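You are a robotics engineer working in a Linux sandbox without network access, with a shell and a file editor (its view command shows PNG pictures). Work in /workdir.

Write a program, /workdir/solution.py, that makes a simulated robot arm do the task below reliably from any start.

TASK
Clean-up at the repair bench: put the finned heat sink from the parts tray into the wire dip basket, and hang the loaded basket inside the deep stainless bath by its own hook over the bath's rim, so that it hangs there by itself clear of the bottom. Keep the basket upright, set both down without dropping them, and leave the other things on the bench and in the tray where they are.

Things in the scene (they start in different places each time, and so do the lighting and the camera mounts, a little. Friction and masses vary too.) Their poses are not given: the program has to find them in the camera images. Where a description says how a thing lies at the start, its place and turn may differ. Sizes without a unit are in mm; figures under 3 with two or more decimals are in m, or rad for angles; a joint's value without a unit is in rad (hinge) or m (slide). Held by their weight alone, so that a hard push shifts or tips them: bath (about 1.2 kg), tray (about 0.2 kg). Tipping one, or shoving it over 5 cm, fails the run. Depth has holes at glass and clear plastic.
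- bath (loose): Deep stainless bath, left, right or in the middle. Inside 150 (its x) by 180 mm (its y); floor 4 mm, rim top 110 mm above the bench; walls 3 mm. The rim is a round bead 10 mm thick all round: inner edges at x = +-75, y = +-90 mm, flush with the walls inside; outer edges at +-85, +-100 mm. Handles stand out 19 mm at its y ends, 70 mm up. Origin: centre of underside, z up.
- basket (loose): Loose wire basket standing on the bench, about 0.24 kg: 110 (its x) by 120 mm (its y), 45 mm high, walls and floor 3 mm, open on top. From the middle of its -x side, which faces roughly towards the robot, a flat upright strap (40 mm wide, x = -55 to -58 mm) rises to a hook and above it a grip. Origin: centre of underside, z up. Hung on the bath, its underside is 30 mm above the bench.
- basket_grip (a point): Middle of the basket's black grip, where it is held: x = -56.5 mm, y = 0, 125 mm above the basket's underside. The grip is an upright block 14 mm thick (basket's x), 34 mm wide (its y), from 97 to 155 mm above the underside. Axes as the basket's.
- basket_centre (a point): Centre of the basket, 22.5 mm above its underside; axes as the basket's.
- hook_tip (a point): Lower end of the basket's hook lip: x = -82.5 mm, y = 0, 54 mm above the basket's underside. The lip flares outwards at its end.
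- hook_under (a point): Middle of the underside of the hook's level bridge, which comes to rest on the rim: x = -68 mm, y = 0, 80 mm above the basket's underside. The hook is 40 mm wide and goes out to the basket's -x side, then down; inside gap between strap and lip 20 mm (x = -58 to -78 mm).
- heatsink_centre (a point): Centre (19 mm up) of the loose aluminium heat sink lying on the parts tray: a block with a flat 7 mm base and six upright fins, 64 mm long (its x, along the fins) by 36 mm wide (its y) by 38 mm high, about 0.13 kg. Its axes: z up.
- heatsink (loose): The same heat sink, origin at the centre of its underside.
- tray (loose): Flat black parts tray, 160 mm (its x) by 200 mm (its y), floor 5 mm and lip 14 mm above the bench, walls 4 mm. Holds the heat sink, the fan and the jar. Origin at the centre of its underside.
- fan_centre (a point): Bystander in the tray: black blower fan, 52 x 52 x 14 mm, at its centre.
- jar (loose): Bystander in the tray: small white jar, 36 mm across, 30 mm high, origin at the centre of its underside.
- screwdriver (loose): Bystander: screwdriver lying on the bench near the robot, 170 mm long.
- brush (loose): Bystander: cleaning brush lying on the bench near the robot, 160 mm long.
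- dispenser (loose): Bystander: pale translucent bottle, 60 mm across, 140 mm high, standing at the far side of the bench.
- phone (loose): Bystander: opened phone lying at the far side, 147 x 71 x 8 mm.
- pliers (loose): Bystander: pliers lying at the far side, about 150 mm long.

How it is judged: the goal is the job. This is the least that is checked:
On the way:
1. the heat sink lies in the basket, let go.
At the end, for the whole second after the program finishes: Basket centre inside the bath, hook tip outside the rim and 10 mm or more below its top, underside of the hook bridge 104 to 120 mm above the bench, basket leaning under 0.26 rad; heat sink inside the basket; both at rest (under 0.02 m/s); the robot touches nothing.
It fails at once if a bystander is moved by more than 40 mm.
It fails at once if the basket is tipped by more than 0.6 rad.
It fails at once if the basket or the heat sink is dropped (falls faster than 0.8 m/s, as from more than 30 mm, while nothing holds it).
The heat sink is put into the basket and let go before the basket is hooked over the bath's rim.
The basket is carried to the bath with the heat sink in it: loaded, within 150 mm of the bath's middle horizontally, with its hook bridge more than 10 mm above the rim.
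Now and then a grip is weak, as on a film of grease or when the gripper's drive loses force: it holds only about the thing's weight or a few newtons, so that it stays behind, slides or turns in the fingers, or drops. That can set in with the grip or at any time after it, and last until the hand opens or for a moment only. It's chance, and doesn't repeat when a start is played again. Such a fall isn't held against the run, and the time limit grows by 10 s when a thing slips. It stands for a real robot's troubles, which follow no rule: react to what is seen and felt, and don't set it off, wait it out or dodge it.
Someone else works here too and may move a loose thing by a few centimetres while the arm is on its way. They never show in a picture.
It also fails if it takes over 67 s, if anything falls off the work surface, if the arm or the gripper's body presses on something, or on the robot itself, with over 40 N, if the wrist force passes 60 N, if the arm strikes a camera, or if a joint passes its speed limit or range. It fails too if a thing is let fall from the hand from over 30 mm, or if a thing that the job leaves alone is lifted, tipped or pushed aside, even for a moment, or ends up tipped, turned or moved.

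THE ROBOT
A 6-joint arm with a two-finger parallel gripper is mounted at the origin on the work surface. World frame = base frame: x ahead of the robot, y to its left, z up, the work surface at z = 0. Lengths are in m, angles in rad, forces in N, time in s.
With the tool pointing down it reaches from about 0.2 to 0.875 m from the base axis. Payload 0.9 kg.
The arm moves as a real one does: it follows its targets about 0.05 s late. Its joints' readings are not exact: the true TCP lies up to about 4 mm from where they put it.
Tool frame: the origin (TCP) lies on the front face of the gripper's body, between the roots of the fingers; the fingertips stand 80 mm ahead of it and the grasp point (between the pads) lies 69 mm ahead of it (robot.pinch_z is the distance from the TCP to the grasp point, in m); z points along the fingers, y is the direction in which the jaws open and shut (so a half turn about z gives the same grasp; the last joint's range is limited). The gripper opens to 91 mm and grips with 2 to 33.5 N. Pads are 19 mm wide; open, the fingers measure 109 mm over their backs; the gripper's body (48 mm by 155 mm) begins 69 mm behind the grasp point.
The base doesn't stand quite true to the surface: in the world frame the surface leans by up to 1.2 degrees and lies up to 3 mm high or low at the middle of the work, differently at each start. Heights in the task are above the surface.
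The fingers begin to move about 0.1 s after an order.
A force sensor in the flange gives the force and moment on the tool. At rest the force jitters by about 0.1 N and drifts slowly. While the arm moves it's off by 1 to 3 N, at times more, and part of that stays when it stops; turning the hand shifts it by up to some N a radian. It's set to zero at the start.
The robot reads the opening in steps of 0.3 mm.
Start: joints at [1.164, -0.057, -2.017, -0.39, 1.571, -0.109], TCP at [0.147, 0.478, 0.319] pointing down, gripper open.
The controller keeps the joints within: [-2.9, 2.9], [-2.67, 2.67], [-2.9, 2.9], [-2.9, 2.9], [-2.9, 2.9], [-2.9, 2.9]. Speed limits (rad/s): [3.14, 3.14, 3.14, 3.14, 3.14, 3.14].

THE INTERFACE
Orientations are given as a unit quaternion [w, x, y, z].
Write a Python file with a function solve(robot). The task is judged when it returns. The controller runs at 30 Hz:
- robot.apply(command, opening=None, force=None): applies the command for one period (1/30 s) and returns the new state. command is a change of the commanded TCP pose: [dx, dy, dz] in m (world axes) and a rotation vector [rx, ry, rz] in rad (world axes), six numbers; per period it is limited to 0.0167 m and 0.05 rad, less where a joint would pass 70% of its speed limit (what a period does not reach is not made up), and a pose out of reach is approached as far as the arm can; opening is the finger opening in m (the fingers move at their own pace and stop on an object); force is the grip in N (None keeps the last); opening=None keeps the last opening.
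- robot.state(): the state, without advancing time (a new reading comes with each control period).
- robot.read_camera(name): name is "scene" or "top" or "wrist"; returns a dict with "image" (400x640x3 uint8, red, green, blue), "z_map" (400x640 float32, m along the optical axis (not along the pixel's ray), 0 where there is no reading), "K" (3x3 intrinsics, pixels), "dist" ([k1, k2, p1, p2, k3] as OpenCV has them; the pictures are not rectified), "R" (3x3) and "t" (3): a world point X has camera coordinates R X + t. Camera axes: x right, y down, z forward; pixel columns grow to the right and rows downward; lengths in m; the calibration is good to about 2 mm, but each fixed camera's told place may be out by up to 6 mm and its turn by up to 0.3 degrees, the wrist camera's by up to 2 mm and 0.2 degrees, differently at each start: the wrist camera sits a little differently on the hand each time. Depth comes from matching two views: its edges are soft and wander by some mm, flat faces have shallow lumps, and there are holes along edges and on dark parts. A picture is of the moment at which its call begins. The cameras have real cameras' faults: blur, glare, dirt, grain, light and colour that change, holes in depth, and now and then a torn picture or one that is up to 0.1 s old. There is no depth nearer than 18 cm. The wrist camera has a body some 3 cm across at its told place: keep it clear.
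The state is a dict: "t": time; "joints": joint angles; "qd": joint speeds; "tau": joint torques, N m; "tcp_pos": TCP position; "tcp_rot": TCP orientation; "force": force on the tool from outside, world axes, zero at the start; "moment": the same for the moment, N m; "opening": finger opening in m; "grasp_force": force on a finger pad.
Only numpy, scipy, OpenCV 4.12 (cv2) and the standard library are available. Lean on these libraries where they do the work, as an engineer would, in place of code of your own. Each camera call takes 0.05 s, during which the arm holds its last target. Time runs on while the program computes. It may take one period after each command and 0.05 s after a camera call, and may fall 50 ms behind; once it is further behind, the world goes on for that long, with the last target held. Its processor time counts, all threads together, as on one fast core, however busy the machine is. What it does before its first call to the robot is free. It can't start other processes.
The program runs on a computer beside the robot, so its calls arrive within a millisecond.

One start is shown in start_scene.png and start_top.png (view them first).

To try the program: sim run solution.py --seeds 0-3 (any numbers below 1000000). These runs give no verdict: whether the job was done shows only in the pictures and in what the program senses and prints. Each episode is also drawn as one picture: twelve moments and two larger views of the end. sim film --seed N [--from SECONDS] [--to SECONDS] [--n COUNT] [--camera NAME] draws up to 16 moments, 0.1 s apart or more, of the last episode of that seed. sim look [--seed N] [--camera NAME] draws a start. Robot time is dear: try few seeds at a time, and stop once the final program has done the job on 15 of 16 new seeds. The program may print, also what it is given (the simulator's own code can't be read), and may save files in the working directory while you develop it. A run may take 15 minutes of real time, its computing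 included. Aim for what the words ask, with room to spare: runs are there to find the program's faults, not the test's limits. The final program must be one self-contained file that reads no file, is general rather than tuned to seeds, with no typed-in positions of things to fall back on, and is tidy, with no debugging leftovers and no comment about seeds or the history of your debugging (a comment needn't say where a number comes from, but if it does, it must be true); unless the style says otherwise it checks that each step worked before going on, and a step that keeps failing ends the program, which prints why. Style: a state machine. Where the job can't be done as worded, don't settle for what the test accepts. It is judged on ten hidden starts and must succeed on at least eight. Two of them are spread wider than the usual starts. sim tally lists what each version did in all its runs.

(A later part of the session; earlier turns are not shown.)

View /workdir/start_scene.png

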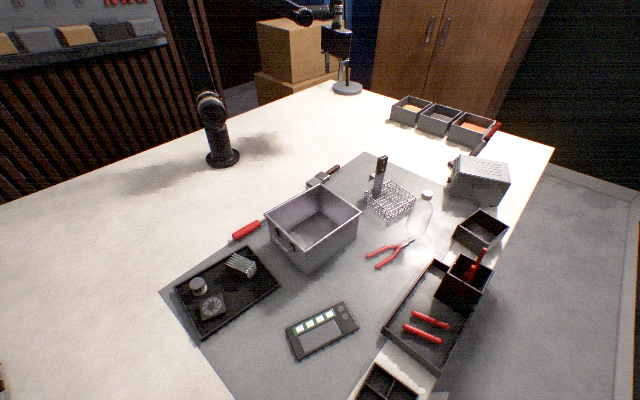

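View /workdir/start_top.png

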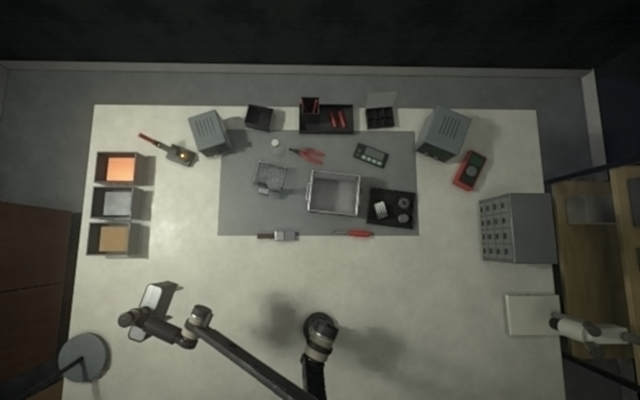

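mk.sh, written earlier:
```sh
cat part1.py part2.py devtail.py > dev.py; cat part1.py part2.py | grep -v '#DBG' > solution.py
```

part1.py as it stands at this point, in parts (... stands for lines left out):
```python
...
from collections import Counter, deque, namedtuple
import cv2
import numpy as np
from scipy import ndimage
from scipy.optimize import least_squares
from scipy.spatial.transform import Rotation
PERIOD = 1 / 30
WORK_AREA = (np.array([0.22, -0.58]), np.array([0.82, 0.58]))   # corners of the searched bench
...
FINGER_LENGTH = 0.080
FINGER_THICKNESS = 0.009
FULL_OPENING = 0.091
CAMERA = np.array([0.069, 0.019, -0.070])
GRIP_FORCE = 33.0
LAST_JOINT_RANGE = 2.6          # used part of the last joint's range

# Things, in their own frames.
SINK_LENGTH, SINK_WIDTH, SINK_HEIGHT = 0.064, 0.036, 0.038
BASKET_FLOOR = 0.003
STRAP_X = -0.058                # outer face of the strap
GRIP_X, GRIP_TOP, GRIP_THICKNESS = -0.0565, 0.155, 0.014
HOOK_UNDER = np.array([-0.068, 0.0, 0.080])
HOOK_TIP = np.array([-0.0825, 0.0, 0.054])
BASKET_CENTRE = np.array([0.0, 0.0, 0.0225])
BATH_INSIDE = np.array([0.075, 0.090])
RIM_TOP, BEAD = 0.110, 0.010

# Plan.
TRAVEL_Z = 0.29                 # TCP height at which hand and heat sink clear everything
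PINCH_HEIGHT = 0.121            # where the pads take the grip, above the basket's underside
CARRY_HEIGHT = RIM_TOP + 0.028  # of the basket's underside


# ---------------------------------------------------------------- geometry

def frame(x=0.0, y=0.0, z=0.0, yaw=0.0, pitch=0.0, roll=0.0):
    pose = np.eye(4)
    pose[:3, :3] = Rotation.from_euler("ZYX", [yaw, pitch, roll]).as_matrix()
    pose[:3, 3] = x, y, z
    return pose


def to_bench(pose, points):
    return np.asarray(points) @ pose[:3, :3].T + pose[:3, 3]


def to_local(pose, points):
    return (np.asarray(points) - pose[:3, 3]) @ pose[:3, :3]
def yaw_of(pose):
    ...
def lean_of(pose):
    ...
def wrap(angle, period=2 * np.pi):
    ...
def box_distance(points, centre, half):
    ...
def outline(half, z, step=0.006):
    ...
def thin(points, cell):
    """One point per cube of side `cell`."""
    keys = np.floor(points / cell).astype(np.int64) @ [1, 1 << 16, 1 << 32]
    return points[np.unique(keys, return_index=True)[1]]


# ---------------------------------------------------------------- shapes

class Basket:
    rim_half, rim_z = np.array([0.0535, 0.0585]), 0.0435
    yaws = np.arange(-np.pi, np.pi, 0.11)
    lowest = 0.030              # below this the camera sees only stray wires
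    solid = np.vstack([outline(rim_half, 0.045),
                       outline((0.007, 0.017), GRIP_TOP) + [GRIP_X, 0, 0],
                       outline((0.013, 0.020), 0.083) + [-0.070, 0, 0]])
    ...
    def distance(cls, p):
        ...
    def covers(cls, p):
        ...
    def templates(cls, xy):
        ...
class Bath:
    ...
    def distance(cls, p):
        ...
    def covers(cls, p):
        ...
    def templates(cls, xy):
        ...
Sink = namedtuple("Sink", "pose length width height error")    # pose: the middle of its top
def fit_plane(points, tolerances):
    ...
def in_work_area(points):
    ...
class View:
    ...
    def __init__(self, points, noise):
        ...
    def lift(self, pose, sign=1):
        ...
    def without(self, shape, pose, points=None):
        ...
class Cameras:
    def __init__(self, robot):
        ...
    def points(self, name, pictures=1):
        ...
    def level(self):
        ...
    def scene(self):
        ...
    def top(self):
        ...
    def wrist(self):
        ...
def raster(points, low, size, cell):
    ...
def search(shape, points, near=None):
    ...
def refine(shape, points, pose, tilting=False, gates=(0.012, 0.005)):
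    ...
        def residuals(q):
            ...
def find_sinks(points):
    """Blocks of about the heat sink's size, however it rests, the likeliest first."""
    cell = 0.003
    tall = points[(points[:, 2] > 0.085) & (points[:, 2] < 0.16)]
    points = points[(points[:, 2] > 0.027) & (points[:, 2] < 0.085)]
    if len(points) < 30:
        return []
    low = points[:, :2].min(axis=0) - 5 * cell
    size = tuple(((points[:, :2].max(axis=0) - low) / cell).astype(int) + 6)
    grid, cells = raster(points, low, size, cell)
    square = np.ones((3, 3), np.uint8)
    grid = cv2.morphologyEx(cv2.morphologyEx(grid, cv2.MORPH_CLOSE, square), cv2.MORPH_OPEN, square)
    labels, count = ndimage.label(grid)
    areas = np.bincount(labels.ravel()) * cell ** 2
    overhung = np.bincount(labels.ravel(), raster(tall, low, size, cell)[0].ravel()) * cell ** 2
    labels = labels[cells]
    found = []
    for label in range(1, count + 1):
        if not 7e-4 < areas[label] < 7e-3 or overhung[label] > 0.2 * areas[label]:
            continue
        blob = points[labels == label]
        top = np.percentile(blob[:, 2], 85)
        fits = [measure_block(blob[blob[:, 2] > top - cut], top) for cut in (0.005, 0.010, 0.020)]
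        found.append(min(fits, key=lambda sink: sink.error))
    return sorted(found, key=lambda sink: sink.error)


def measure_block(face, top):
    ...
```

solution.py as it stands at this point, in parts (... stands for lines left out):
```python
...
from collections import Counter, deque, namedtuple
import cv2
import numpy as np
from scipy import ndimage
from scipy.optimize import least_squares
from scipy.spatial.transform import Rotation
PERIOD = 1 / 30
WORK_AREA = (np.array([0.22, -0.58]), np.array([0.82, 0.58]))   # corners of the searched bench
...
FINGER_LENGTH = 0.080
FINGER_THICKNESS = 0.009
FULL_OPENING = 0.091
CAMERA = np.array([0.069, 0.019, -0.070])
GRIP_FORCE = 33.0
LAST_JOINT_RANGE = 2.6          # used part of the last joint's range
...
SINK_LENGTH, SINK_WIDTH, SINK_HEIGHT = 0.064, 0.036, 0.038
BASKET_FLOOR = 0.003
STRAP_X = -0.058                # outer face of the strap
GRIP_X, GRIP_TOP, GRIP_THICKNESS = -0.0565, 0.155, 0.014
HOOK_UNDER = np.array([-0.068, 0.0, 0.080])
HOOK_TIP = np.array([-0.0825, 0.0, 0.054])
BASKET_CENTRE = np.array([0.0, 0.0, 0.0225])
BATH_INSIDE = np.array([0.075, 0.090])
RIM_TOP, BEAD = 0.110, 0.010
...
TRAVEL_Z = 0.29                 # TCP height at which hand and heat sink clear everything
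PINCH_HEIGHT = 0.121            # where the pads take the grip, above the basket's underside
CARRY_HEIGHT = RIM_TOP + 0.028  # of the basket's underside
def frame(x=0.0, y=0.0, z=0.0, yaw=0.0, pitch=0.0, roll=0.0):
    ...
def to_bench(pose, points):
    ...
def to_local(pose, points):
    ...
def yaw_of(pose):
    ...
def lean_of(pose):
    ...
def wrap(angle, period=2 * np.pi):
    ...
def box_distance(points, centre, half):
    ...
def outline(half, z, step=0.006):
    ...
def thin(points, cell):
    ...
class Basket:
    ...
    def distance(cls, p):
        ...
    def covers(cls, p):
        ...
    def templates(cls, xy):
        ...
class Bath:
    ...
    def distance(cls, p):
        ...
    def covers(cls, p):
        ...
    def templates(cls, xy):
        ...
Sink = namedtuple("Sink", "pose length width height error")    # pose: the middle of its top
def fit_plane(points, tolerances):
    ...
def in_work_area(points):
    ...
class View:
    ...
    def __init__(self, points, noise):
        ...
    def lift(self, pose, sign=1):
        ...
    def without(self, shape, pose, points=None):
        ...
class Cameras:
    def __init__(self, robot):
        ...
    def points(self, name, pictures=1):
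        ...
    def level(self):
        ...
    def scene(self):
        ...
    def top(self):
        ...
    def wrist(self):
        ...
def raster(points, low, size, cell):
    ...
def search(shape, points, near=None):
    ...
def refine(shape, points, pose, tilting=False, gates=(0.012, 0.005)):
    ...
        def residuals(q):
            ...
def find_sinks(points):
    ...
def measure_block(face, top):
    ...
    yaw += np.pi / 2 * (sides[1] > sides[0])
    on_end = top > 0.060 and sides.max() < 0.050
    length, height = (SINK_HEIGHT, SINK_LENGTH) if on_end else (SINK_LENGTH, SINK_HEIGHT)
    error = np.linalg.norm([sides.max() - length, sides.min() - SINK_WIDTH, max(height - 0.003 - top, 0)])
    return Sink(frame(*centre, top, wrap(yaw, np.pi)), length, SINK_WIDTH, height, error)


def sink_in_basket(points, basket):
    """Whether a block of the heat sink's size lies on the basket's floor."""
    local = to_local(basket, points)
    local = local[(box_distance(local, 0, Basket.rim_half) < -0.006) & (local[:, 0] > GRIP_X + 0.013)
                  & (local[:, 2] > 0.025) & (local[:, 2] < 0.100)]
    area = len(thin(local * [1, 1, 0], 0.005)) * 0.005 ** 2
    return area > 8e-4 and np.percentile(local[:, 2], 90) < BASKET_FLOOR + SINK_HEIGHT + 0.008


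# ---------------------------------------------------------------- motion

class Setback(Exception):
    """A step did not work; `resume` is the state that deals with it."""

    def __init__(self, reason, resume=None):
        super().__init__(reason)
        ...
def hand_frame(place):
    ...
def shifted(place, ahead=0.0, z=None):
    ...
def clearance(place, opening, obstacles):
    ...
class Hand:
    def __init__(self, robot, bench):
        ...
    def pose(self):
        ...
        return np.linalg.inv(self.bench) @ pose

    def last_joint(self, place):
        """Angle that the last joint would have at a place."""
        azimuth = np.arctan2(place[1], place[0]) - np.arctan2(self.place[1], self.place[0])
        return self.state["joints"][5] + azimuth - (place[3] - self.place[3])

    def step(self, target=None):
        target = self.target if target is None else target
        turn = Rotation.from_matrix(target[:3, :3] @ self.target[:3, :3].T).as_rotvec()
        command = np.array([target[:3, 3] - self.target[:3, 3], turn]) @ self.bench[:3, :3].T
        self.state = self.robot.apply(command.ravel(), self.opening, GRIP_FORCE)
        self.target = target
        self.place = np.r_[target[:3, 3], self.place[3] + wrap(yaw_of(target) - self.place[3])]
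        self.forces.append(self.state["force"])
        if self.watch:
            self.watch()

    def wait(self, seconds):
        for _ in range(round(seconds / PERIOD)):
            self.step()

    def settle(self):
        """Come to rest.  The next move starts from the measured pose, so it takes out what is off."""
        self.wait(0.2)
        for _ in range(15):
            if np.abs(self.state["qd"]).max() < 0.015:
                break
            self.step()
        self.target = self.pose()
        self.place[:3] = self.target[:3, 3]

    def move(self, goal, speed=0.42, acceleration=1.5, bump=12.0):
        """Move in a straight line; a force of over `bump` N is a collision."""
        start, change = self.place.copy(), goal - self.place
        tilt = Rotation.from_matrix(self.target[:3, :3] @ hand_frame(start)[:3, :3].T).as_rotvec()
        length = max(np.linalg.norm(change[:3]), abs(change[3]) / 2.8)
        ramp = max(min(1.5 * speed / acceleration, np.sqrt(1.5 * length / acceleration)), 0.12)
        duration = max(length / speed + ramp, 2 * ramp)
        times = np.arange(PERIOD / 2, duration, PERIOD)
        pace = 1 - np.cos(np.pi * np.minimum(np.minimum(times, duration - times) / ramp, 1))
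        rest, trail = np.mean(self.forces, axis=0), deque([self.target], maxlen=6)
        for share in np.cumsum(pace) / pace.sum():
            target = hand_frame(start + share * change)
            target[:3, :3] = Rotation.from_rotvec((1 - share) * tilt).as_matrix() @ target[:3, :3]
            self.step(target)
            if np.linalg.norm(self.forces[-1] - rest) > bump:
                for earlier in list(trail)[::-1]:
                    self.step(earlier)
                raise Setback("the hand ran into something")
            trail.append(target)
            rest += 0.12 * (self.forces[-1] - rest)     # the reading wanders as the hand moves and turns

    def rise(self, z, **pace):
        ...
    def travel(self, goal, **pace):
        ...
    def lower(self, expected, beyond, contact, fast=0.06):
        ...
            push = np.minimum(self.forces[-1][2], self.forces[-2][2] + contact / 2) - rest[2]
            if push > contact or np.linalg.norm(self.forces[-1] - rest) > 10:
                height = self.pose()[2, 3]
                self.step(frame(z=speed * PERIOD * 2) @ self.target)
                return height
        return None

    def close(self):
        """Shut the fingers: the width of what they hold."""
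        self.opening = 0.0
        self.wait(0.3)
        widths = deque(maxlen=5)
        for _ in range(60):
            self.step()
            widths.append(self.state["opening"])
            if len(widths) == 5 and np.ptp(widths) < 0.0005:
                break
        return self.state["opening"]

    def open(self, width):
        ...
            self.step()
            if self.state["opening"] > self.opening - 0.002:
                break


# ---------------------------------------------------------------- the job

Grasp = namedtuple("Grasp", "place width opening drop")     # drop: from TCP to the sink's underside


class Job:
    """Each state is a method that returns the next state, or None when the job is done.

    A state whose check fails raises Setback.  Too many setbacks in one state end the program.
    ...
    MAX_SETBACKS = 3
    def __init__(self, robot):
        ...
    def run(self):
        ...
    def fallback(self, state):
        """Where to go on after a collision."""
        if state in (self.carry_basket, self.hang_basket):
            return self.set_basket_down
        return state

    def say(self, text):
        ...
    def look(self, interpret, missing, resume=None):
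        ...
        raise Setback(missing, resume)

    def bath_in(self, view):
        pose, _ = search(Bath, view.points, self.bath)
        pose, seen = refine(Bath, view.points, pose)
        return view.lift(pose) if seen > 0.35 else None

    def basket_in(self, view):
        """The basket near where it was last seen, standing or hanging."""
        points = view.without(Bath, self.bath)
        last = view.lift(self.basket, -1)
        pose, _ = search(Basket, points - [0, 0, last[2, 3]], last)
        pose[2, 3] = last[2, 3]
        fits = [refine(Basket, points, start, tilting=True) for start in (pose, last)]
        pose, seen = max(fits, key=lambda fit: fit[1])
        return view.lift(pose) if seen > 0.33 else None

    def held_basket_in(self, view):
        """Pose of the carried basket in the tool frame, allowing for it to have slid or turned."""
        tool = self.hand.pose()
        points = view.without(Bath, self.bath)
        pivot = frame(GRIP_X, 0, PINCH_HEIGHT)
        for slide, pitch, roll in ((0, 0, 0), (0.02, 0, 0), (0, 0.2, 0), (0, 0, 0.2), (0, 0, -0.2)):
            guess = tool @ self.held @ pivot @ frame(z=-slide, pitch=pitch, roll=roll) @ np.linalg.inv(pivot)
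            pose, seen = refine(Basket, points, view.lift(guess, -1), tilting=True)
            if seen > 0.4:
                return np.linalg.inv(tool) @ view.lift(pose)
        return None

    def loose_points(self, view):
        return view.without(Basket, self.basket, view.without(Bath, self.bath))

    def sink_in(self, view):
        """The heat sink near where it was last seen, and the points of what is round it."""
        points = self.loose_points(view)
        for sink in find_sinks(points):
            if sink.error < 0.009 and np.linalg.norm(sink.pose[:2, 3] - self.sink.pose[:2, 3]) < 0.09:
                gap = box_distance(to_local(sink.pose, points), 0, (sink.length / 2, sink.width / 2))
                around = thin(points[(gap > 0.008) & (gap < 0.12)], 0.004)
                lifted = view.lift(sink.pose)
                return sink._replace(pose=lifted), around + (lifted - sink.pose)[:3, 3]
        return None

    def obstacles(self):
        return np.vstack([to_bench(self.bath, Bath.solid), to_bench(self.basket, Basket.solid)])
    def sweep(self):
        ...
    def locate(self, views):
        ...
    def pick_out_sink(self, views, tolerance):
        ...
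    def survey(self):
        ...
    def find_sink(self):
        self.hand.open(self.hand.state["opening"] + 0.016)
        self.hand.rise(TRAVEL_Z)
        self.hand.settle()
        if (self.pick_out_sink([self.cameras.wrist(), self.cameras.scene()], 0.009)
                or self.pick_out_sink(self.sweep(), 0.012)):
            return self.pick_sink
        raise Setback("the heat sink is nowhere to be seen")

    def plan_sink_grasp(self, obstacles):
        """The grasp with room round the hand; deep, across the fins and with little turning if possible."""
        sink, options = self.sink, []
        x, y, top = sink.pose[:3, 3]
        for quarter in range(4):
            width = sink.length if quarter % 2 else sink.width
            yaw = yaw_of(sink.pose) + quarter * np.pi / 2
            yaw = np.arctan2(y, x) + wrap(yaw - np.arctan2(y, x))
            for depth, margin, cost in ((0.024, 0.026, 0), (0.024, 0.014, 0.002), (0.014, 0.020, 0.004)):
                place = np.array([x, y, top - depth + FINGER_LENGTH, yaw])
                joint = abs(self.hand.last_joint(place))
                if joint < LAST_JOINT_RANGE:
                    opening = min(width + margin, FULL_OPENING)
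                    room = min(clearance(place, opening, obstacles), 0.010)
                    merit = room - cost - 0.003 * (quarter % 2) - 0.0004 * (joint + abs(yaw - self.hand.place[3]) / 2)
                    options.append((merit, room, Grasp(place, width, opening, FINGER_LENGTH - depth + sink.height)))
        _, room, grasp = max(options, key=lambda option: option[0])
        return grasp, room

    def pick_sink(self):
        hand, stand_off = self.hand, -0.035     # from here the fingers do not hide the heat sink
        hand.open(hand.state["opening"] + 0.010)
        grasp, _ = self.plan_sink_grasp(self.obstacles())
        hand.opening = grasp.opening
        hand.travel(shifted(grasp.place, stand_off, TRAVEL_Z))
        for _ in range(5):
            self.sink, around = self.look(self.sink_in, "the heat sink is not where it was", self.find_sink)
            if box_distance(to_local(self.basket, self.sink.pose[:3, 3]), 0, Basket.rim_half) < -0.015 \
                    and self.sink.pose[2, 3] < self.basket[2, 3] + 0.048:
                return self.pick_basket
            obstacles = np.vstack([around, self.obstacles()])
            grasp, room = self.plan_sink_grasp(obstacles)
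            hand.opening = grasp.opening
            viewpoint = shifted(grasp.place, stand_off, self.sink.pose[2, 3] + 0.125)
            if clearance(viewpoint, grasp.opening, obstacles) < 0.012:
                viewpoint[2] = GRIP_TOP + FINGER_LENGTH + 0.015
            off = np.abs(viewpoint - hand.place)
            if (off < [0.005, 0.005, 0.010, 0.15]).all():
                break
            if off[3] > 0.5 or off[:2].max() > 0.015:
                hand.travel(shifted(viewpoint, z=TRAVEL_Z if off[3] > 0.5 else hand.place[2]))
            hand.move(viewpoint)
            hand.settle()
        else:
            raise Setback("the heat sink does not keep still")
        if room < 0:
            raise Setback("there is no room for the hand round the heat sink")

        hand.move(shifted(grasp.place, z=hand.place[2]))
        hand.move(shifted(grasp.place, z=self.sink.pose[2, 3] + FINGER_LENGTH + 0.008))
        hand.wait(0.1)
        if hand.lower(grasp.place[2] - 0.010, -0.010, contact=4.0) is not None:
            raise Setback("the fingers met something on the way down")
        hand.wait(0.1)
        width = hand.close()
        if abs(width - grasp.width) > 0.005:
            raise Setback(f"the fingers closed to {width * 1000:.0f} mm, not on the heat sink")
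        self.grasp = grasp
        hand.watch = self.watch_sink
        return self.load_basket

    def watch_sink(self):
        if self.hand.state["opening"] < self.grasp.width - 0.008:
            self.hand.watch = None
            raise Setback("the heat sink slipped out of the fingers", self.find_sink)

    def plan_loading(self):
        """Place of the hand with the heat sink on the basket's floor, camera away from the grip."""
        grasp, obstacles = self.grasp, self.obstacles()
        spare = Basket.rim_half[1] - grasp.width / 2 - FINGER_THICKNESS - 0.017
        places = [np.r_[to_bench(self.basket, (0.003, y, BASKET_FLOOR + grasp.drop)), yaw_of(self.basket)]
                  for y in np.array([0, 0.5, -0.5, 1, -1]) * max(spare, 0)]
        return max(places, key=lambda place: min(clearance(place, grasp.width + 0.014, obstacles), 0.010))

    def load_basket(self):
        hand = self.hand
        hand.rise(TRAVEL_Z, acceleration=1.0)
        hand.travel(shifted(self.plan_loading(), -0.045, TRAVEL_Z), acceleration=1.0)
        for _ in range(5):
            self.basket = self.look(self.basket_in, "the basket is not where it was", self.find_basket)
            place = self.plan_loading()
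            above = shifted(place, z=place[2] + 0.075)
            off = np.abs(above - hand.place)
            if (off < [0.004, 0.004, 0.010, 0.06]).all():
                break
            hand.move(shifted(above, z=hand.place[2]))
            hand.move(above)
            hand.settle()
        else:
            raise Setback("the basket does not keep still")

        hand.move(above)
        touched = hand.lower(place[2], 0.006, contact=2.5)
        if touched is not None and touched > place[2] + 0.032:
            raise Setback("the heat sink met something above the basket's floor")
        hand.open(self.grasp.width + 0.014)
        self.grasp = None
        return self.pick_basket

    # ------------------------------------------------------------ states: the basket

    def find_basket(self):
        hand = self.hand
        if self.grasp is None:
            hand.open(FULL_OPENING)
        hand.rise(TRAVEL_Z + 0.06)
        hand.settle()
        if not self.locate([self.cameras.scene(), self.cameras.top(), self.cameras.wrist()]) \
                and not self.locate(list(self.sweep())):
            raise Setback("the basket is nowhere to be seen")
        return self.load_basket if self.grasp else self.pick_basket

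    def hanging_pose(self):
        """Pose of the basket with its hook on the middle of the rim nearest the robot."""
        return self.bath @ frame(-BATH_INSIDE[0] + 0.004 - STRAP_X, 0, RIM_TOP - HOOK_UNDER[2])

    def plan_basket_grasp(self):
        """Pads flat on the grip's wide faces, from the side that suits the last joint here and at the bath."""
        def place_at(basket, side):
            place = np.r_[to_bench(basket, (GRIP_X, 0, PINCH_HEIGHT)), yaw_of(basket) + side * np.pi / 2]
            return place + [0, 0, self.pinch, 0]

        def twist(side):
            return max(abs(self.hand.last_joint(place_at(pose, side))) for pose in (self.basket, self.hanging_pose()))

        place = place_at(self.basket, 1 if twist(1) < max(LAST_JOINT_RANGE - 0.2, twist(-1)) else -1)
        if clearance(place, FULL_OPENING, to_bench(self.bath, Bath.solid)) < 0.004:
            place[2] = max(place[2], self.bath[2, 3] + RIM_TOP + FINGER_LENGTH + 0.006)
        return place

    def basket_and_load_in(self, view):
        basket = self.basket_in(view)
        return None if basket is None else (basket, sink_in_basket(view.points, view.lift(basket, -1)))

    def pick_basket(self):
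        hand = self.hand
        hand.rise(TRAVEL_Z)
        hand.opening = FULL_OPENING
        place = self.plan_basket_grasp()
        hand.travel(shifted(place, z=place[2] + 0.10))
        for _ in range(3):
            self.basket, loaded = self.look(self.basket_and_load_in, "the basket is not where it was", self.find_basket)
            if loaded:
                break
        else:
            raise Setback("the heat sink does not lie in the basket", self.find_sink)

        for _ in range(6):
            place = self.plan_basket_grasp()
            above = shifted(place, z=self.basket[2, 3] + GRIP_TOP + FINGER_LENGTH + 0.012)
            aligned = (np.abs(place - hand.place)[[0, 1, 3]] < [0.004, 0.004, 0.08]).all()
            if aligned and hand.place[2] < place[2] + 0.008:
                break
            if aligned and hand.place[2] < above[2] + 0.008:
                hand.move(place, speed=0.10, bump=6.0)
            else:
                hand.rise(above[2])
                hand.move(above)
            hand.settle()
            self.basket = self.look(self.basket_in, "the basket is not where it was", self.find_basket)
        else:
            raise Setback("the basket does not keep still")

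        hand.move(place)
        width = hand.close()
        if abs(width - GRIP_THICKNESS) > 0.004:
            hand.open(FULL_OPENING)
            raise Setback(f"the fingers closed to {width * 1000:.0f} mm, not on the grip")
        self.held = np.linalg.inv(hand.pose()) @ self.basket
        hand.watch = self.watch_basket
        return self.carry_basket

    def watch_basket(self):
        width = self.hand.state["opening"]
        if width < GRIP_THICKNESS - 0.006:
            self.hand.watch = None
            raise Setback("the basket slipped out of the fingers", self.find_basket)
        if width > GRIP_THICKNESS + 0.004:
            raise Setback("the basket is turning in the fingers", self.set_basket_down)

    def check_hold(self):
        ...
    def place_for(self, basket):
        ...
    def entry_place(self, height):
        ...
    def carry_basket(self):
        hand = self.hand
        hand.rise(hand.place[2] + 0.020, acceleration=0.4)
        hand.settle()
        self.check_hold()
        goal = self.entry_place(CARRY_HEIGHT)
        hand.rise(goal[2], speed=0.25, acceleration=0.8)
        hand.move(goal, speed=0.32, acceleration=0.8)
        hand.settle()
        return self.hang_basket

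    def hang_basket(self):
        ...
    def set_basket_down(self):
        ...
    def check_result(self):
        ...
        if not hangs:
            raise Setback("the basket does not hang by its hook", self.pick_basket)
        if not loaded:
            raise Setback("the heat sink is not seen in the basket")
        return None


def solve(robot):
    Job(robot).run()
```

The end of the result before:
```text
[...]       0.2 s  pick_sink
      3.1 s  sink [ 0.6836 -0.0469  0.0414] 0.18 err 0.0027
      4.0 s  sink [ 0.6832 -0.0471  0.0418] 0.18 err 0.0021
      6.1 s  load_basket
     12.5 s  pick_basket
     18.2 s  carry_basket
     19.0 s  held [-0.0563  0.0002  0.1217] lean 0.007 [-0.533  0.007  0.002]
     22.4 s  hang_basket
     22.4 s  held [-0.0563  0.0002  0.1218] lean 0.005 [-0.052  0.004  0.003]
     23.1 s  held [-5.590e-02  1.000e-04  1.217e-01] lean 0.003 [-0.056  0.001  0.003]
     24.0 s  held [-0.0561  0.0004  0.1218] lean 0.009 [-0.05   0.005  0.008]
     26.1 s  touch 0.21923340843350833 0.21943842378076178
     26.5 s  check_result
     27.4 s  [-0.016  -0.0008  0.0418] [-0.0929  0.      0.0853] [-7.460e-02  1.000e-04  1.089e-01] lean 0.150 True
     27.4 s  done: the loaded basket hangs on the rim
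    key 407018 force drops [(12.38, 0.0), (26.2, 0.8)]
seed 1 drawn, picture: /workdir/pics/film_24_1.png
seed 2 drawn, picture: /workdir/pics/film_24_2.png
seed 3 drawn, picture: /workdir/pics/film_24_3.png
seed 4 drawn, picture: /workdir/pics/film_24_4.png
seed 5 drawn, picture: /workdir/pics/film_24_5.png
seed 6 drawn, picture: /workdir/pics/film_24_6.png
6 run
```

```bash
cd /workdir; python3 - <<'E'
s=open('part1.py').read()
s=s.replace("for cut in (0.005, 0.010, 0.020)]","for cut in (0.005, 0.010, 0.020, 0.040)]")
s=s.replace('''    tall = points[(points[:, 2] > 0.085) & (points[:, 2] < 0.16)]
    points = points[(points[:, 2] > 0.027) & (points[:, 2] < 0.085)]''','''    tall = points[(points[:, 2] > 0.090) & (points[:, 2] < 0.16)]
    points = points[(points[:, 2] > 0.027) & (points[:, 2] < 0.090)]''')
s=s.replace("BASKET_FLOOR = 0.003\n","BASKET_HALF, BASKET_FLOOR = np.array([0.055, 0.060]), 0.003\n")
s=s.replace("rim_half, rim_z = np.array([0.0535, 0.0585]), 0.0435","rim_half, rim_z = BASKET_HALF - 0.0015, 0.0435")
s=s.replace("CARRY_HEIGHT = RIM_TOP + 0.028  # of the basket's underside\n","""CARRY_HEIGHT = RIM_TOP + 0.028  # of the basket's underside
WALL_GAP = 0.005                # between strap and wall while the basket is let down
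""")
open('part1.py','w').write(s)

s=open('part2.py').read()
def sub(a,b,new):
    global s
    i=s.index(a); j=s.index(b,i); s=s[:i]+new+s[j:]
sub('def sink_in_basket','# ------','''def sink_in_basket(points, basket):
    """Whether a block of the heat sink's size is inside the basket and not perched on its rim."""
    local = to_local(basket, points)
    local = local[(local[:, 0] > GRIP_X + 0.013) & (local[:, 2] > 0.025) & (local[:, 2] < 0.100)]
    side = box_distance(local, 0, Basket.rim_half)
    inside = local[side < -0.006]
    over_rim = local[(np.abs(side) < 0.003) & (local[:, 2] > Basket.rim_z + 0.010)]
    return len(thin(inside * [1, 1, 0], 0.005)) * 0.005 ** 2 > 8e-4 and len(thin(over_rim, 0.003)) < 8


''')
sub('    def step(self','    def wait(','''    def step(self, target=None):
        """One control period; the hand brakes gently before a setback from `watch` is passed on."""
        stride = 0.0 if target is None else target[:3, 3] - self.target[:3, 3]
        self.send(self.target if target is None else target)
        try:
            if self.watch:
                self.watch()
        except Setback:
            for share in np.linspace(1, 0, int(np.linalg.norm(stride) / 0.0015) + 2)[1:-1]:
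                self.send(frame(*(share * stride)) @ self.target)
            raise

    def send(self, target):
        turn = Rotation.from_matrix(target[:3, :3] @ self.target[:3, :3].T).as_rotvec()
        command = np.array([target[:3, 3] - self.target[:3, 3], turn]) @ self.bench[:3, :3].T
        self.state = self.robot.apply(command.ravel(), self.opening, GRIP_FORCE)
        self.target = target
        self.place = np.r_[target[:3, 3], self.place[3] + wrap(yaw_of(target) - self.place[3])]
        self.forces.append(self.state["force"])

''')
s=s.replace('''                    self.step(earlier)''','''                    self.send(earlier)''')
sub('    def close(self)','    def open(','''    def grip(self, width):
        """Shut the fingers on something `width` thick; let go again unless it is held firmly."""
        before, self.opening = self.opening, 0.0
        self.wait(0.3)
        widths = deque(maxlen=6)
        for _ in range(75):
            self.step()
            widths.append(self.state["opening"])
            if len(widths) == widths.maxlen and np.ptp(widths) < 0.0005:
                break
        force = self.state["grasp_force"]
        if abs(widths[-1] - width) > 0.0045 or force < GRIP_FORCE / 2:
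            self.open(before)
            raise Setback(f"poor grip: {widths[-1] * 1000:.0f} mm wide, {force:.0f} N")

''')
sub('    def basket_in(self','    def loose_points','''    def basket_in(self, view):
        """The basket near where it was last seen, standing or hanging."""
        points = view.without(Bath, self.bath)
        starts = [search(Basket, points, self.basket)[0], view.lift(self.basket, -1)]
        if np.linalg.norm((self.basket - self.bath)[:2, 3]) < BATH_INSIDE[1]:
            starts.append(view.lift(self.hanging_pose(), -1) @ turned(HOOK_UNDER, pitch=0.1))
        pose, seen = max((refine(Basket, points, start, tilting=True) for start in starts), key=lambda fit: fit[1])
        self.say(f"  basket {view.lift(pose)[:3,3].round(4)} {yaw_of(pose):.2f} lean {lean_of(pose):.2f} seen {seen:.2f}") #DBG
        return view.lift(pose) if seen > 0.33 and lean_of(pose) < 0.4 else None

    def basket_and_load_in(self, view):
        basket = self.basket_in(view)
        return None if basket is None else (basket, sink_in_basket(view.points, view.lift(basket, -1)))

    def held_basket_in(self, view):
        """Pose of the carried basket in the tool frame, allowing for it to have slid or turned."""
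        tool = self.hand.pose()
        points = view.without(Bath, self.bath)
        shifts = [np.eye(4), frame(z=-0.012), frame(z=-0.026)]
        shifts += [turned(PINCH, pitch=angle) for angle in (0.15, 0.3, 0.45, 0.6)]
        shifts += [frame(z=-0.012) @ turned(PINCH, pitch=angle) for angle in (0.3, 0.45)]
        shifts += [turned(PINCH, roll=angle) for angle in (0.15, -0.15, 0.3, -0.3)]
        best, best_seen = None, 0.45
        for shift in shifts:
            pose, seen = refine(Basket, points, view.lift(tool @ self.held @ shift, -1), tilting=True)
            if seen > best_seen:
                best, best_seen = np.linalg.inv(tool) @ view.lift(pose), seen
            if seen > 0.6:
                break
        self.say(f"  held seen {best_seen:.2f}") #DBG
        return best

''')
s=s.replace("if sink.error < 0.009 and np","if sink.error < 0.015 and np")
s=s.replace("self.cameras.scene()], 0.009)","self.cameras.scene()], 0.013)").replace("self.sweep(), 0.012)","self.sweep(), 0.015)")
s=s.replace("((0.024, 0.026, 0), (0.024, 0.014, 0.002), (0.014, 0.020, 0.004))","SINK_GRASPS")
s=s.replace('''Grasp = namedtuple(''','''# (overlap of the pads with the heat sink, opening beyond its width, cost in lost clearance)
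SINK_GRASPS = ((0.024, 0.026, 0), (0.024, 0.014, 0.002), (0.014, 0.020, 0.004), (0.009, 0.014, 0.006))
Grasp = namedtuple(''')
s=s.replace('''            if box_distance(to_local(self.basket, self.sink.pose[:3, 3]), 0, Basket.rim_half) < -0.015 \\
                    and self.sink.pose[2, 3] < self.basket[2, 3] + 0.048:
                return self.pick_basket
''','''            underside = to_local(self.basket, self.sink.pose[:3, 3]) - [0, 0, self.sink.height]
            if box_distance(underside, 0, BASKET_HALF) < -0.015 and underside[2] < BASKET_FLOOR + 0.007:
                return self.pick_basket
''')
sub('        width = hand.close()\n        if abs(width - grasp','        self.grasp = grasp','        hand.grip(grasp.width)\n')
s=s.replace('''            self.hand.watch = None
            raise Setback("the heat sink slipped''','''            self.hand.watch = self.grasp = None
            raise Setback("the heat sink slipped''')
s=s.replace("-0.045, TRAVEL_Z), acceleration=1.0)","-0.045, TRAVEL_Z), speed=0.32, acceleration=1.0)")
sub('    def find_basket(self)','    def plan_basket_grasp','''    def find_basket(self):
        hand = self.hand
        if self.grasp is None:
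            hand.open(FULL_OPENING)
        hand.rise(TRAVEL_Z + 0.06)
        hand.settle()
        view = self.cameras.wrist()
        nearby = self.basket_in(view)
        if nearby is not None:
            self.basket = nearby
        elif not (self.locate([self.cameras.scene(), self.cameras.top(), view]) or self.locate(list(self.sweep()))):
            raise Setback("no upright basket is to be seen")
        if self.grasp:
            return self.load_basket
        return self.check_result if self.hangs() else self.pick_basket

    def hanging_pose(self):
        """Pose of the basket with its hook on the middle of the rim nearest the robot."""
        return self.bath @ frame(-BATH_INSIDE[0] + WALL_GAP - STRAP_X, 0, RIM_TOP - HOOK_UNDER[2])

    def hangs(self):
        centre, tip, under = to_local(self.bath, to_bench(self.basket, [BASKET_CENTRE, HOOK_TIP, HOOK_UNDER]))
        self.say(f"  {centre.round(4)} {tip.round(4)} {under.round(4)} lean {lean_of(self.basket):.3f}") #DBG
        return (box_distance(centre, 0, BATH_INSIDE) < 0 < box_distance(tip, 0, BATH_INSIDE + BEAD)
                and tip[2] < RIM_TOP - 0.012 and abs(under[2] - RIM_TOP) < 0.006 and lean_of(self.basket) < 0.21)

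''')
s=s.replace("to_bench(basket, (GRIP_X, 0, PINCH_HEIGHT))","to_bench(basket, PINCH)")
sub('    def basket_and_load_in(self, view):\n        basket = self.basket_in(view)\n        return None if basket is None else (basket, sink_in_basket(view.points, view.lift(basket, -1)))\n\n    def pick_basket','    def pick_basket','')
sub('        width = hand.close()','def solve(','''        hand.grip(GRIP_THICKNESS)
        self.held = np.linalg.inv(hand.pose()) @ self.basket
        hand.watch = self.watch_basket
        return self.carry_basket

    def watch_for_drop(self):
        if self.hand.state["opening"] < GRIP_THICKNESS - 0.006:
            self.hand.watch = None
            lost = self.hand.pose() @ self.held
            self.basket = frame(*lost[:2, 3], yaw=yaw_of(lost))
            raise Setback("the basket slipped out of the fingers", self.find_basket)

    def watch_basket(self):
        self.watch_for_drop()
        if self.hand.state["opening"] > GRIP_THICKNESS + 0.003:
            raise Setback("the basket is prising the fingers open", self.set_basket_down)

    def pinch_height(self):
        return to_local(self.held, (0, 0, self.pinch))[2]

    def check_hold(self, highest_pinch):
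        """Measure how the basket sits in the hand: it must be upright and not have slid too far."""
        self.held = self.look(self.held_basket_in, "the basket is not seen in the hand", self.set_basket_down)
        _, pitch, roll = Rotation.from_matrix((self.hand.pose() @ self.held)[:3, :3]).as_euler("ZYX")
        self.say(f"  held {to_local(self.held, (0, 0, self.pinch)).round(4)} {pitch:.3f} {roll:.3f}") #DBG
        if abs(pitch) > 0.05 or abs(roll) > 0.15 or self.pinch_height() > highest_pinch:
            raise Setback("the basket has shifted in the fingers", self.set_basket_down)

    def place_for(self, basket, point=HOOK_UNDER):
        """Place of the hand that brings a point of the held basket to where it is in the pose `basket`."""
        yaw = yaw_of(basket) - yaw_of(hand_frame(np.zeros(4)) @ self.held)
        yaw = self.hand.place[3] + wrap(yaw - self.hand.place[3])
        return np.r_[to_bench(basket, point) - to_bench(hand_frame([0, 0, 0, yaw]) @ self.held, point), yaw]

    def over_hook_place(self, height):
        """Straight above the hanging pose, with the basket's underside at `height`."""
        return self.place_for(self.hanging_pose() @ frame(z=height - RIM_TOP + HOOK_UNDER[2]))

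    def carry_basket(self):
        hand, pinch = self.hand, self.pinch_height()
        for z, slide in ((hand.place[2] + 0.020, 0.005), (self.over_hook_place(CARRY_HEIGHT)[2], 0.010)):
            hand.rise(z, speed=0.2, acceleration=0.5)
            hand.settle()
            self.check_hold(pinch + slide)
        hand.travel(self.over_hook_place(CARRY_HEIGHT), speed=0.32, acceleration=0.8)
        return self.hang_basket

    def hang_basket(self):
        hand = self.hand
        for _ in range(5):
            self.bath = self.look(self.bath_in, "the bath is not where it was", self.find_bath)
            self.check_hold(GRIP_TOP - 0.002)
            goal = self.over_hook_place(RIM_TOP + 0.014)
            if (np.abs(goal - hand.place) < [0.003, 0.003, 0.005, 0.03]).all():
                break
            hand.travel(goal, speed=0.15, acceleration=0.8, bump=6.0)
        else:
            raise Setback("the basket cannot be lined up with the bath")

        # From here on the wall keeps the basket upright, so only losing it matters.
        hand.watch = self.watch_for_drop
        hand.move(self.over_hook_place(RIM_TOP + 0.012 - HOOK_TIP[2]), speed=0.08, acceleration=0.5, bump=5.0)
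        hand.settle()
        self.bath = self.look(self.bath_in, "the bath is not where it was", self.set_basket_down)
        self.held = self.look(self.held_basket_in, "the basket is not seen in the hand", self.set_basket_down)
        goal = self.place_for(self.hanging_pose())
        hand.move(shifted(goal, z=hand.place[2]), acceleration=0.5, bump=6.0)
        hand.wait(0.2)
        touched = hand.lower(goal[2], 0.008, contact=2.8, fast=0.04)
        self.say(f"  touch {touched} {goal[2]}") #DBG
        if touched is not None and touched > goal[2] + 0.010 and not self.hook_is_down():
            raise Setback("the hook did not go over the rim")
        hand.open(0.055)
        self.basket = self.hanging_pose()
        return self.check_result

    def hook_is_down(self):
        """An early touch is in order if the basket has slid down on to the rim."""
        self.hand.wait(0.2)
        self.held = self.look(self.held_basket_in, "the basket is not seen in the hand", self.set_basket_down)
        return to_local(self.bath, to_bench(self.hand.pose() @ self.held, HOOK_UNDER))[2] < RIM_TOP + 0.006

    def find_bath(self):
        """With the basket in the hand, look for the bath from the fixed cameras."""
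        bath, score = search(Bath, np.vstack([self.cameras.scene().points, self.cameras.top().points]))
        if score < 0.4:
            raise Setback("the bath is nowhere to be seen", self.set_basket_down)
        self.bath = bath
        self.hand.travel(self.over_hook_place(CARRY_HEIGHT), speed=0.15, acceleration=0.8)
        return self.hang_basket

    def set_basket_down(self):
        """Bring a badly held basket back to where it was taken from, to take it afresh."""
        hand = self.hand
        hand.watch = self.watch_for_drop
        home = frame(*self.basket[:3, 3], yaw_of(self.basket))
        above = self.place_for(home, PINCH)
        if np.linalg.norm(above[:2] - hand.place[:2]) > 0.020:
            above[2] = self.bath[2, 3] + CARRY_HEIGHT + 0.035 + PINCH[2] + self.pinch
            hand.rise(above[2], speed=0.15, acceleration=0.4)
            hand.move(above, speed=0.3, acceleration=0.6)
        hand.settle()
        held = self.held_basket_in(self.cameras.wrist())
        self.held = self.held if held is None else held

        # A leaning basket lands on its lowest edge and is then rocked back on to its floor.
        pose, floor = hand.pose() @ self.held, outline(BASKET_HALF, 0.0)
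        heights = to_bench(pose, floor)[:, 2]
        landing = self.place_for(home, floor[heights < heights.min() + 0.004].mean(axis=0))
        upright = self.place_for(home, to_local(self.held, (0, 0, self.pinch)))
        self.say(f"  lean {lean_of(pose):.2f} at {hand.place.round(3)} landing {landing.round(3)} upright {upright.round(3)}") #DBG
        hand.move(shifted(landing, z=max(hand.place[2], landing[2])), speed=0.1, acceleration=0.4)
        hand.lower(landing[2], 0.002, contact=3.0, fast=0.07)
        try:
            hand.move(upright, speed=0.06, acceleration=0.3, bump=5.0)
        finally:
            hand.open(FULL_OPENING)
        return self.pick_basket

    def check_result(self):
        hand = self.hand
        hand.rise(TRAVEL_Z + 0.04)
        hand.settle()
        self.bath = self.look(self.bath_in, "the bath is not in sight", self.find_basket)
        self.basket, loaded = self.look(self.basket_and_load_in, "the basket is not in sight", self.find_basket)
        if not self.hangs():
            raise Setback("the basket does not hang by its hook", self.pick_basket)
        if not loaded:
            raise Setback("the heat sink is not seen in the basket")
        return None


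''')
s=s.replace('''        if state in (self.carry_basket, self.hang_basket):
            return self.set_basket_down
        return state''','''        if state in (self.carry_basket, self.hang_basket, self.find_bath):
            return self.set_basket_down
        if state == self.set_basket_down and self.hand.watch is None:
            return self.pick_basket
        return state''')
open('part2.py','w').write(s)
s=open('part1.py').read()
s=s.replace("PINCH_HEIGHT = 0.121            # where the pads take the grip, above the basket's underside","PINCH = np.array([GRIP_X, 0.0, 0.121])      # where the pads take the basket's grip")
s=s.replace('''def to_bench(''','''def turned(pivot, **angles):
    """A turn about the point `pivot`."""
    return frame(*pivot, **angles) @ frame(*-pivot)


def to_bench(''')
open('part1.py','w').write(s)
E
grep -n "def basket_and_load_in" part2.py
cat > inject.py <<'E'

# dev only: fault injection. key -> (state, delay, kind, value)
FAULTS={408698:('carry_basket',0.0,'force',2.5),389087:('carry_basket',3.9,'force',3.0),391453:('load_basket',2.0,'drop',0),387611:('carry_basket',3.6,'drop',0),411243:('hang_basket',1.5,'drop',0),407018:('load_basket',1.7,'drop',0)}
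import os
_say=Job.say; CUR={}
def say(self,text):
    CUR.setdefault(text,self.hand.state['t']); _say(self,text)
Job.say=say
_apply=Log.apply
def apply(s,c,o=None,f=None):
    F=FAULTS.get(s.key)
    if F and F[0] in CUR and not CUR.get('over') and s.log[-1]['t']>=CUR[F[0]]+F[1]:
        t0=CUR.setdefault('t0',s.log[-1]['t']); CUR.setdefault('w',s.log[-1]['opening'])
        if F[2]=='force':
            if o>0.02: CUR['over']=1
            else: f=F[3]
        elif s.log[-1]['t']<t0+0.3: o=CUR['w']+0.003
        else: CUR['over']=1
    return _apply(s,c,o,f)
Log.apply=apply
E
echo 'cat dev.py inject.py > inj.py' >> mk.sh; sh mk.sh; sim run inj.py --seeds 1-3
```

```text
245:    def basket_and_load_in(self, view):
seed 1: ran (36.58 s, 0.97 s of it while the program computed)
  peaks (forces smoothed over 0.04 s; joint_speed as a share of its limit): {'wrist_N': 4.58, 'joint_speed': 0.39}
  printed:
      0.2 s  survey
      0.2 s  pick_sink
      2.1 s  sink [0.4605 0.4196 0.0449] 0.39 err 0.0028
      3.0 s  sink [0.4608 0.4197 0.0454] 0.38 err 0.0015
      5.2 s  load_basket
      9.2 s    basket [ 0.6228 -0.3168  0.0062] -0.19 lean 0.00 seen 0.82
     10.6 s    basket [ 0.6229 -0.317   0.0065] -0.19 lean 0.00 seen 0.65
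     13.1 s  pick_basket
     15.9 s    basket [ 0.6198 -0.3197  0.0062] -0.20 lean 0.01 seen 0.75
     16.6 s    basket [ 0.6206 -0.319   0.0061] -0.20 lean 0.01 seen 0.81
     17.6 s    basket [ 0.6206 -0.3192  0.0063] -0.20 lean 0.00 seen 0.85
     18.8 s  carry_basket
     19.2 s  carry_basket: the basket is prising the fingers open
     19.2 s  set_basket_down
     19.4 s    held seen 0.82
     19.4 s    lean 0.17 at [ 0.565 -0.308  0.216  1.367] landing [ 0.591 -0.312  0.215  1.372] upright [ 0.568 -0.309  0.199  1.372]
     21.7 s  pick_basket
     22.8 s    basket [ 0.6231 -0.3181  0.0059] -0.20 lean 0.00 seen 0.89
     23.5 s    basket [ 0.6236 -0.3188  0.0062] -0.20 lean 0.00 seen 0.78
     24.5 s    basket [ 0.6234 -0.3186  0.0062] -0.20 lean 0.01 seen 0.86
     25.7 s  carry_basket
     26.4 s    held seen 0.90
     26.4 s    held [-5.470e-02  1.000e-04  1.222e-01] 0.006 -0.003
     27.8 s    held seen 0.92
     27.8 s    held [-0.0546  0.0003  0.1223] 0.005 0.003
     30.0 s  hang_basket
     30.0 s    held seen 0.92
     30.0 s    held [-0.0542  0.0004  0.1222] 0.000 -0.005
     30.6 s    held seen 0.85
     30.6 s    held [-0.0543  0.0005  0.122 ] 0.005 0.003
     31.8 s    held seen 0.90
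     33.7 s    touch 0.22442491939704604 0.22454174359860432
     34.1 s  check_result
     35.0 s    basket [0.4255 0.0762 0.0238] 0.20 lean 0.15 seen 0.76
     35.0 s    [-0.0153 -0.0005  0.0421] [-0.0923  0.0003  0.0854] [-0.0741  0.0005  0.109 ] lean 0.149
     35.0 s  done: the loaded basket hangs on the rim
    key 408698 force drops [(12.92, 0.0), (18.83, 2.5), (21.15, 0.0), (33.83, 0.8)]
seed 2: ran (53.28 s, 1.2 s of it while the program computed)
  peaks (forces smoothed over 0.04 s; joint_speed as a share of its limit): {'wrist_N': 4.49, 'joint_speed': 0.4}; upsets: ['basket was moved 19 mm at 10.7 s']
  printed:
      0.2 s  survey
      0.2 s  pick_sink
      3.5 s  sink [ 0.6146 -0.2787  0.0431] 0.54 err 0.0032
      4.4 s  sink [ 0.6158 -0.2783  0.043 ] 0.58 err 0.0029
      6.6 s  load_basket
      9.9 s    basket [ 4.873e-01 -7.180e-02 -3.000e-04] -0.80 lean 0.00 seen 0.82
     11.4 s    basket [ 5.037e-01 -8.130e-02 -2.000e-04] -0.82 lean 0.00 seen 0.69
     12.2 s    basket [ 5.039e-01 -8.160e-02 -3.000e-04] -0.82 lean 0.00 seen 0.65
     14.6 s  pick_basket
     17.5 s    basket [ 5.029e-01 -8.310e-02 -2.000e-04] -0.82 lean 0.00 seen 0.93
     18.2 s    basket [ 5.031e-01 -8.250e-02 -1.000e-04] -0.82 lean 0.00 seen 0.82
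     19.2 s    basket [ 0.5028 -0.0829  0.    ] -0.81 lean 0.01 seen 0.85
     20.4 s  carry_basket
     21.1 s    held seen 0.92
     21.1 s    held [-5.630e-02 -1.000e-04  1.213e-01] 0.009 -0.003
     22.6 s    held seen 0.90
     22.6 s    held [-5.640e-02  1.000e-04  1.214e-01] 0.006 0.003
     24.5 s  carry_basket: the basket is prising the fingers open
     24.5 s  set_basket_down
     27.6 s    held seen 0.85
     27.6 s    lean 0.11 at [ 0.464 -0.041  0.363  0.76 ] landing [ 0.476 -0.052  0.204  0.765] upright [ 0.465 -0.043  0.192  0.765]
     32.2 s  pick_basket
     33.3 s    basket [ 5.044e-01 -8.540e-02 -1.000e-04] -0.81 lean 0.00 seen 0.93
     34.0 s    basket [ 0.5042 -0.085   0.    ] -0.81 lean 0.00 seen 0.78
     35.0 s    basket [ 5.042e-01 -8.470e-02 -3.000e-04] -0.81 lean 0.00 seen 0.85
     36.2 s  carry_basket
     36.9 s    held seen 0.88
     36.9 s    held [-0.0563  0.0013  0.1416] 0.002 -0.004
     36.9 s  carry_basket: the basket has shifted in the fingers
     36.9 s  set_basket_down
     37.1 s    held seen 0.92
     37.1 s    lean 0.00 at [ 0.466 -0.044  0.211  0.766] landing [ 0.467 -0.043  0.21   0.767] upright [ 0.466 -0.043  0.21   0.767]
     38.5 s  pick_basket
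     39.5 s    basket [ 5.044e-01 -8.550e-02 -2.000e-04] -0.79 lean 0.00 seen 0.93
     40.2 s    basket [ 5.039e-01 -8.580e-02 -2.000e-04] -0.81 lean 0.00 seen 0.78
     41.2 s    basket [ 0.5037 -0.0861 -0.    ] -0.80 lean 0.00 seen 0.85
     42.4 s  carry_basket
     43.1 s    held seen 0.90
     43.1 s    held [-0.0562  0.0003  0.1215] 0.009 0.001
     44.6 s    held seen 0.92
     44.6 s    held [-5.610e-02  1.000e-04  1.213e-01] 0.006 -0.002
     46.7 s  hang_basket
     46.7 s    held seen 0.92
     46.7 s    held [-0.0558  0.      0.1218] -0.001 -0.002
     47.3 s    held seen 0.90
     47.3 s    held [-5.560e-02  1.000e-04  1.218e-01] 0.001 -0.004
     48.5 s    held seen 0.92
     50.4 s    touch 0.21938993704378487 0.2201528529247016
     50.9 s  check_result
     51.7 s    basket [0.5204 0.3475 0.0192] -0.17 lean 0.15 seen 0.74
     51.7 s    [-0.0153 -0.0003  0.0418] [-0.0922 -0.0009  0.0852] [-0.074  -0.001   0.1087] lean 0.149
     51.7 s  done: the loaded basket hangs on the rim
    key 389087 force drops [(14.48, 0.0), (24.38, 3.1), (31.66, 0.0), (36.22, 16.5), (50.58, 0.9)]
seed 3: ran (36.06 s, 0.72 s of it while the program computed)
  peaks (forces smoothed over 0.04 s; joint_speed as a share of its limit): {'wrist_N': 5.25, 'joint_speed': 0.39}; upsets: ['basket was moved 25 mm at 14.8 s']
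  printed:
      0.2 s  survey
      0.2 s  pick_sink
      2.7 s  sink [0.4602 0.4158 0.0446] -0.21 err 0.0017
      3.6 s  sink [0.4612 0.4156 0.0447] -0.21 err 0.0022
      5.8 s  load_basket
      6.4 s  load_basket: the heat sink slipped out of the fingers
      6.4 s  find_sink
      7.5 s  pick_sink
      8.6 s  sink [0.4609 0.4154 0.0445] -0.22 err 0.0027
      9.5 s  sink [0.4612 0.415  0.0447] -0.21 err 0.0015
     11.6 s  load_basket
     16.0 s    basket [ 4.582e-01 -3.612e-01  2.000e-04] -0.27 lean 0.01 seen 0.75
     17.3 s    basket [ 4.587e-01 -3.616e-01  4.000e-04] -0.28 lean 0.00 seen 0.65
     19.7 s  pick_basket
     22.5 s    basket [ 4.568e-01 -3.623e-01  1.000e-04] -0.28 lean 0.01 seen 0.76
     23.3 s    basket [ 4.574e-01 -3.618e-01  2.000e-04] -0.28 lean 0.00 seen 0.76
     24.3 s    basket [ 4.576e-01 -3.619e-01  4.000e-04] -0.28 lean 0.00 seen 0.85
     25.4 s  carry_basket
     26.1 s    held seen 0.90
     26.1 s    held [-0.0562 -0.0003  0.1217] 0.013 -0.003
     27.6 s    held seen 0.92
     27.6 s    held [-5.610e-02  1.000e-04  1.219e-01] 0.008 0.002
     29.5 s  hang_basket
     29.5 s    held seen 0.90
     29.5 s    held [-0.0561  0.0006  0.1219] 0.009 -0.001
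     30.1 s    held seen 0.88
     30.1 s    held [-5.610e-02  1.000e-04  1.215e-01] 0.008 0.001
     31.4 s    held seen 0.82
     33.2 s    touch 0.2209727907989525 0.22126806573799152
     33.6 s  check_result
     34.5 s    basket [ 0.5292 -0.029   0.0207] 0.03 lean 0.15 seen 0.85
     34.5 s    [-0.0155 -0.0001  0.0419] [-0.0924  0.0006  0.0854] [-0.0741  0.0006  0.109 ] lean 0.151
     34.5 s  done: the loaded basket hangs on the rim
    key 391453 force drops [(5.81, 13.9), (19.57, 0.0), (33.35, 1.2)]
seed 1 drawn, picture: /workdir/pics/film_27_1.png
seed 2 drawn, picture: /workdir/pics/film_27_2.png
seed 3 drawn, picture: /workdir/pics/film_27_3.png
3 run
```

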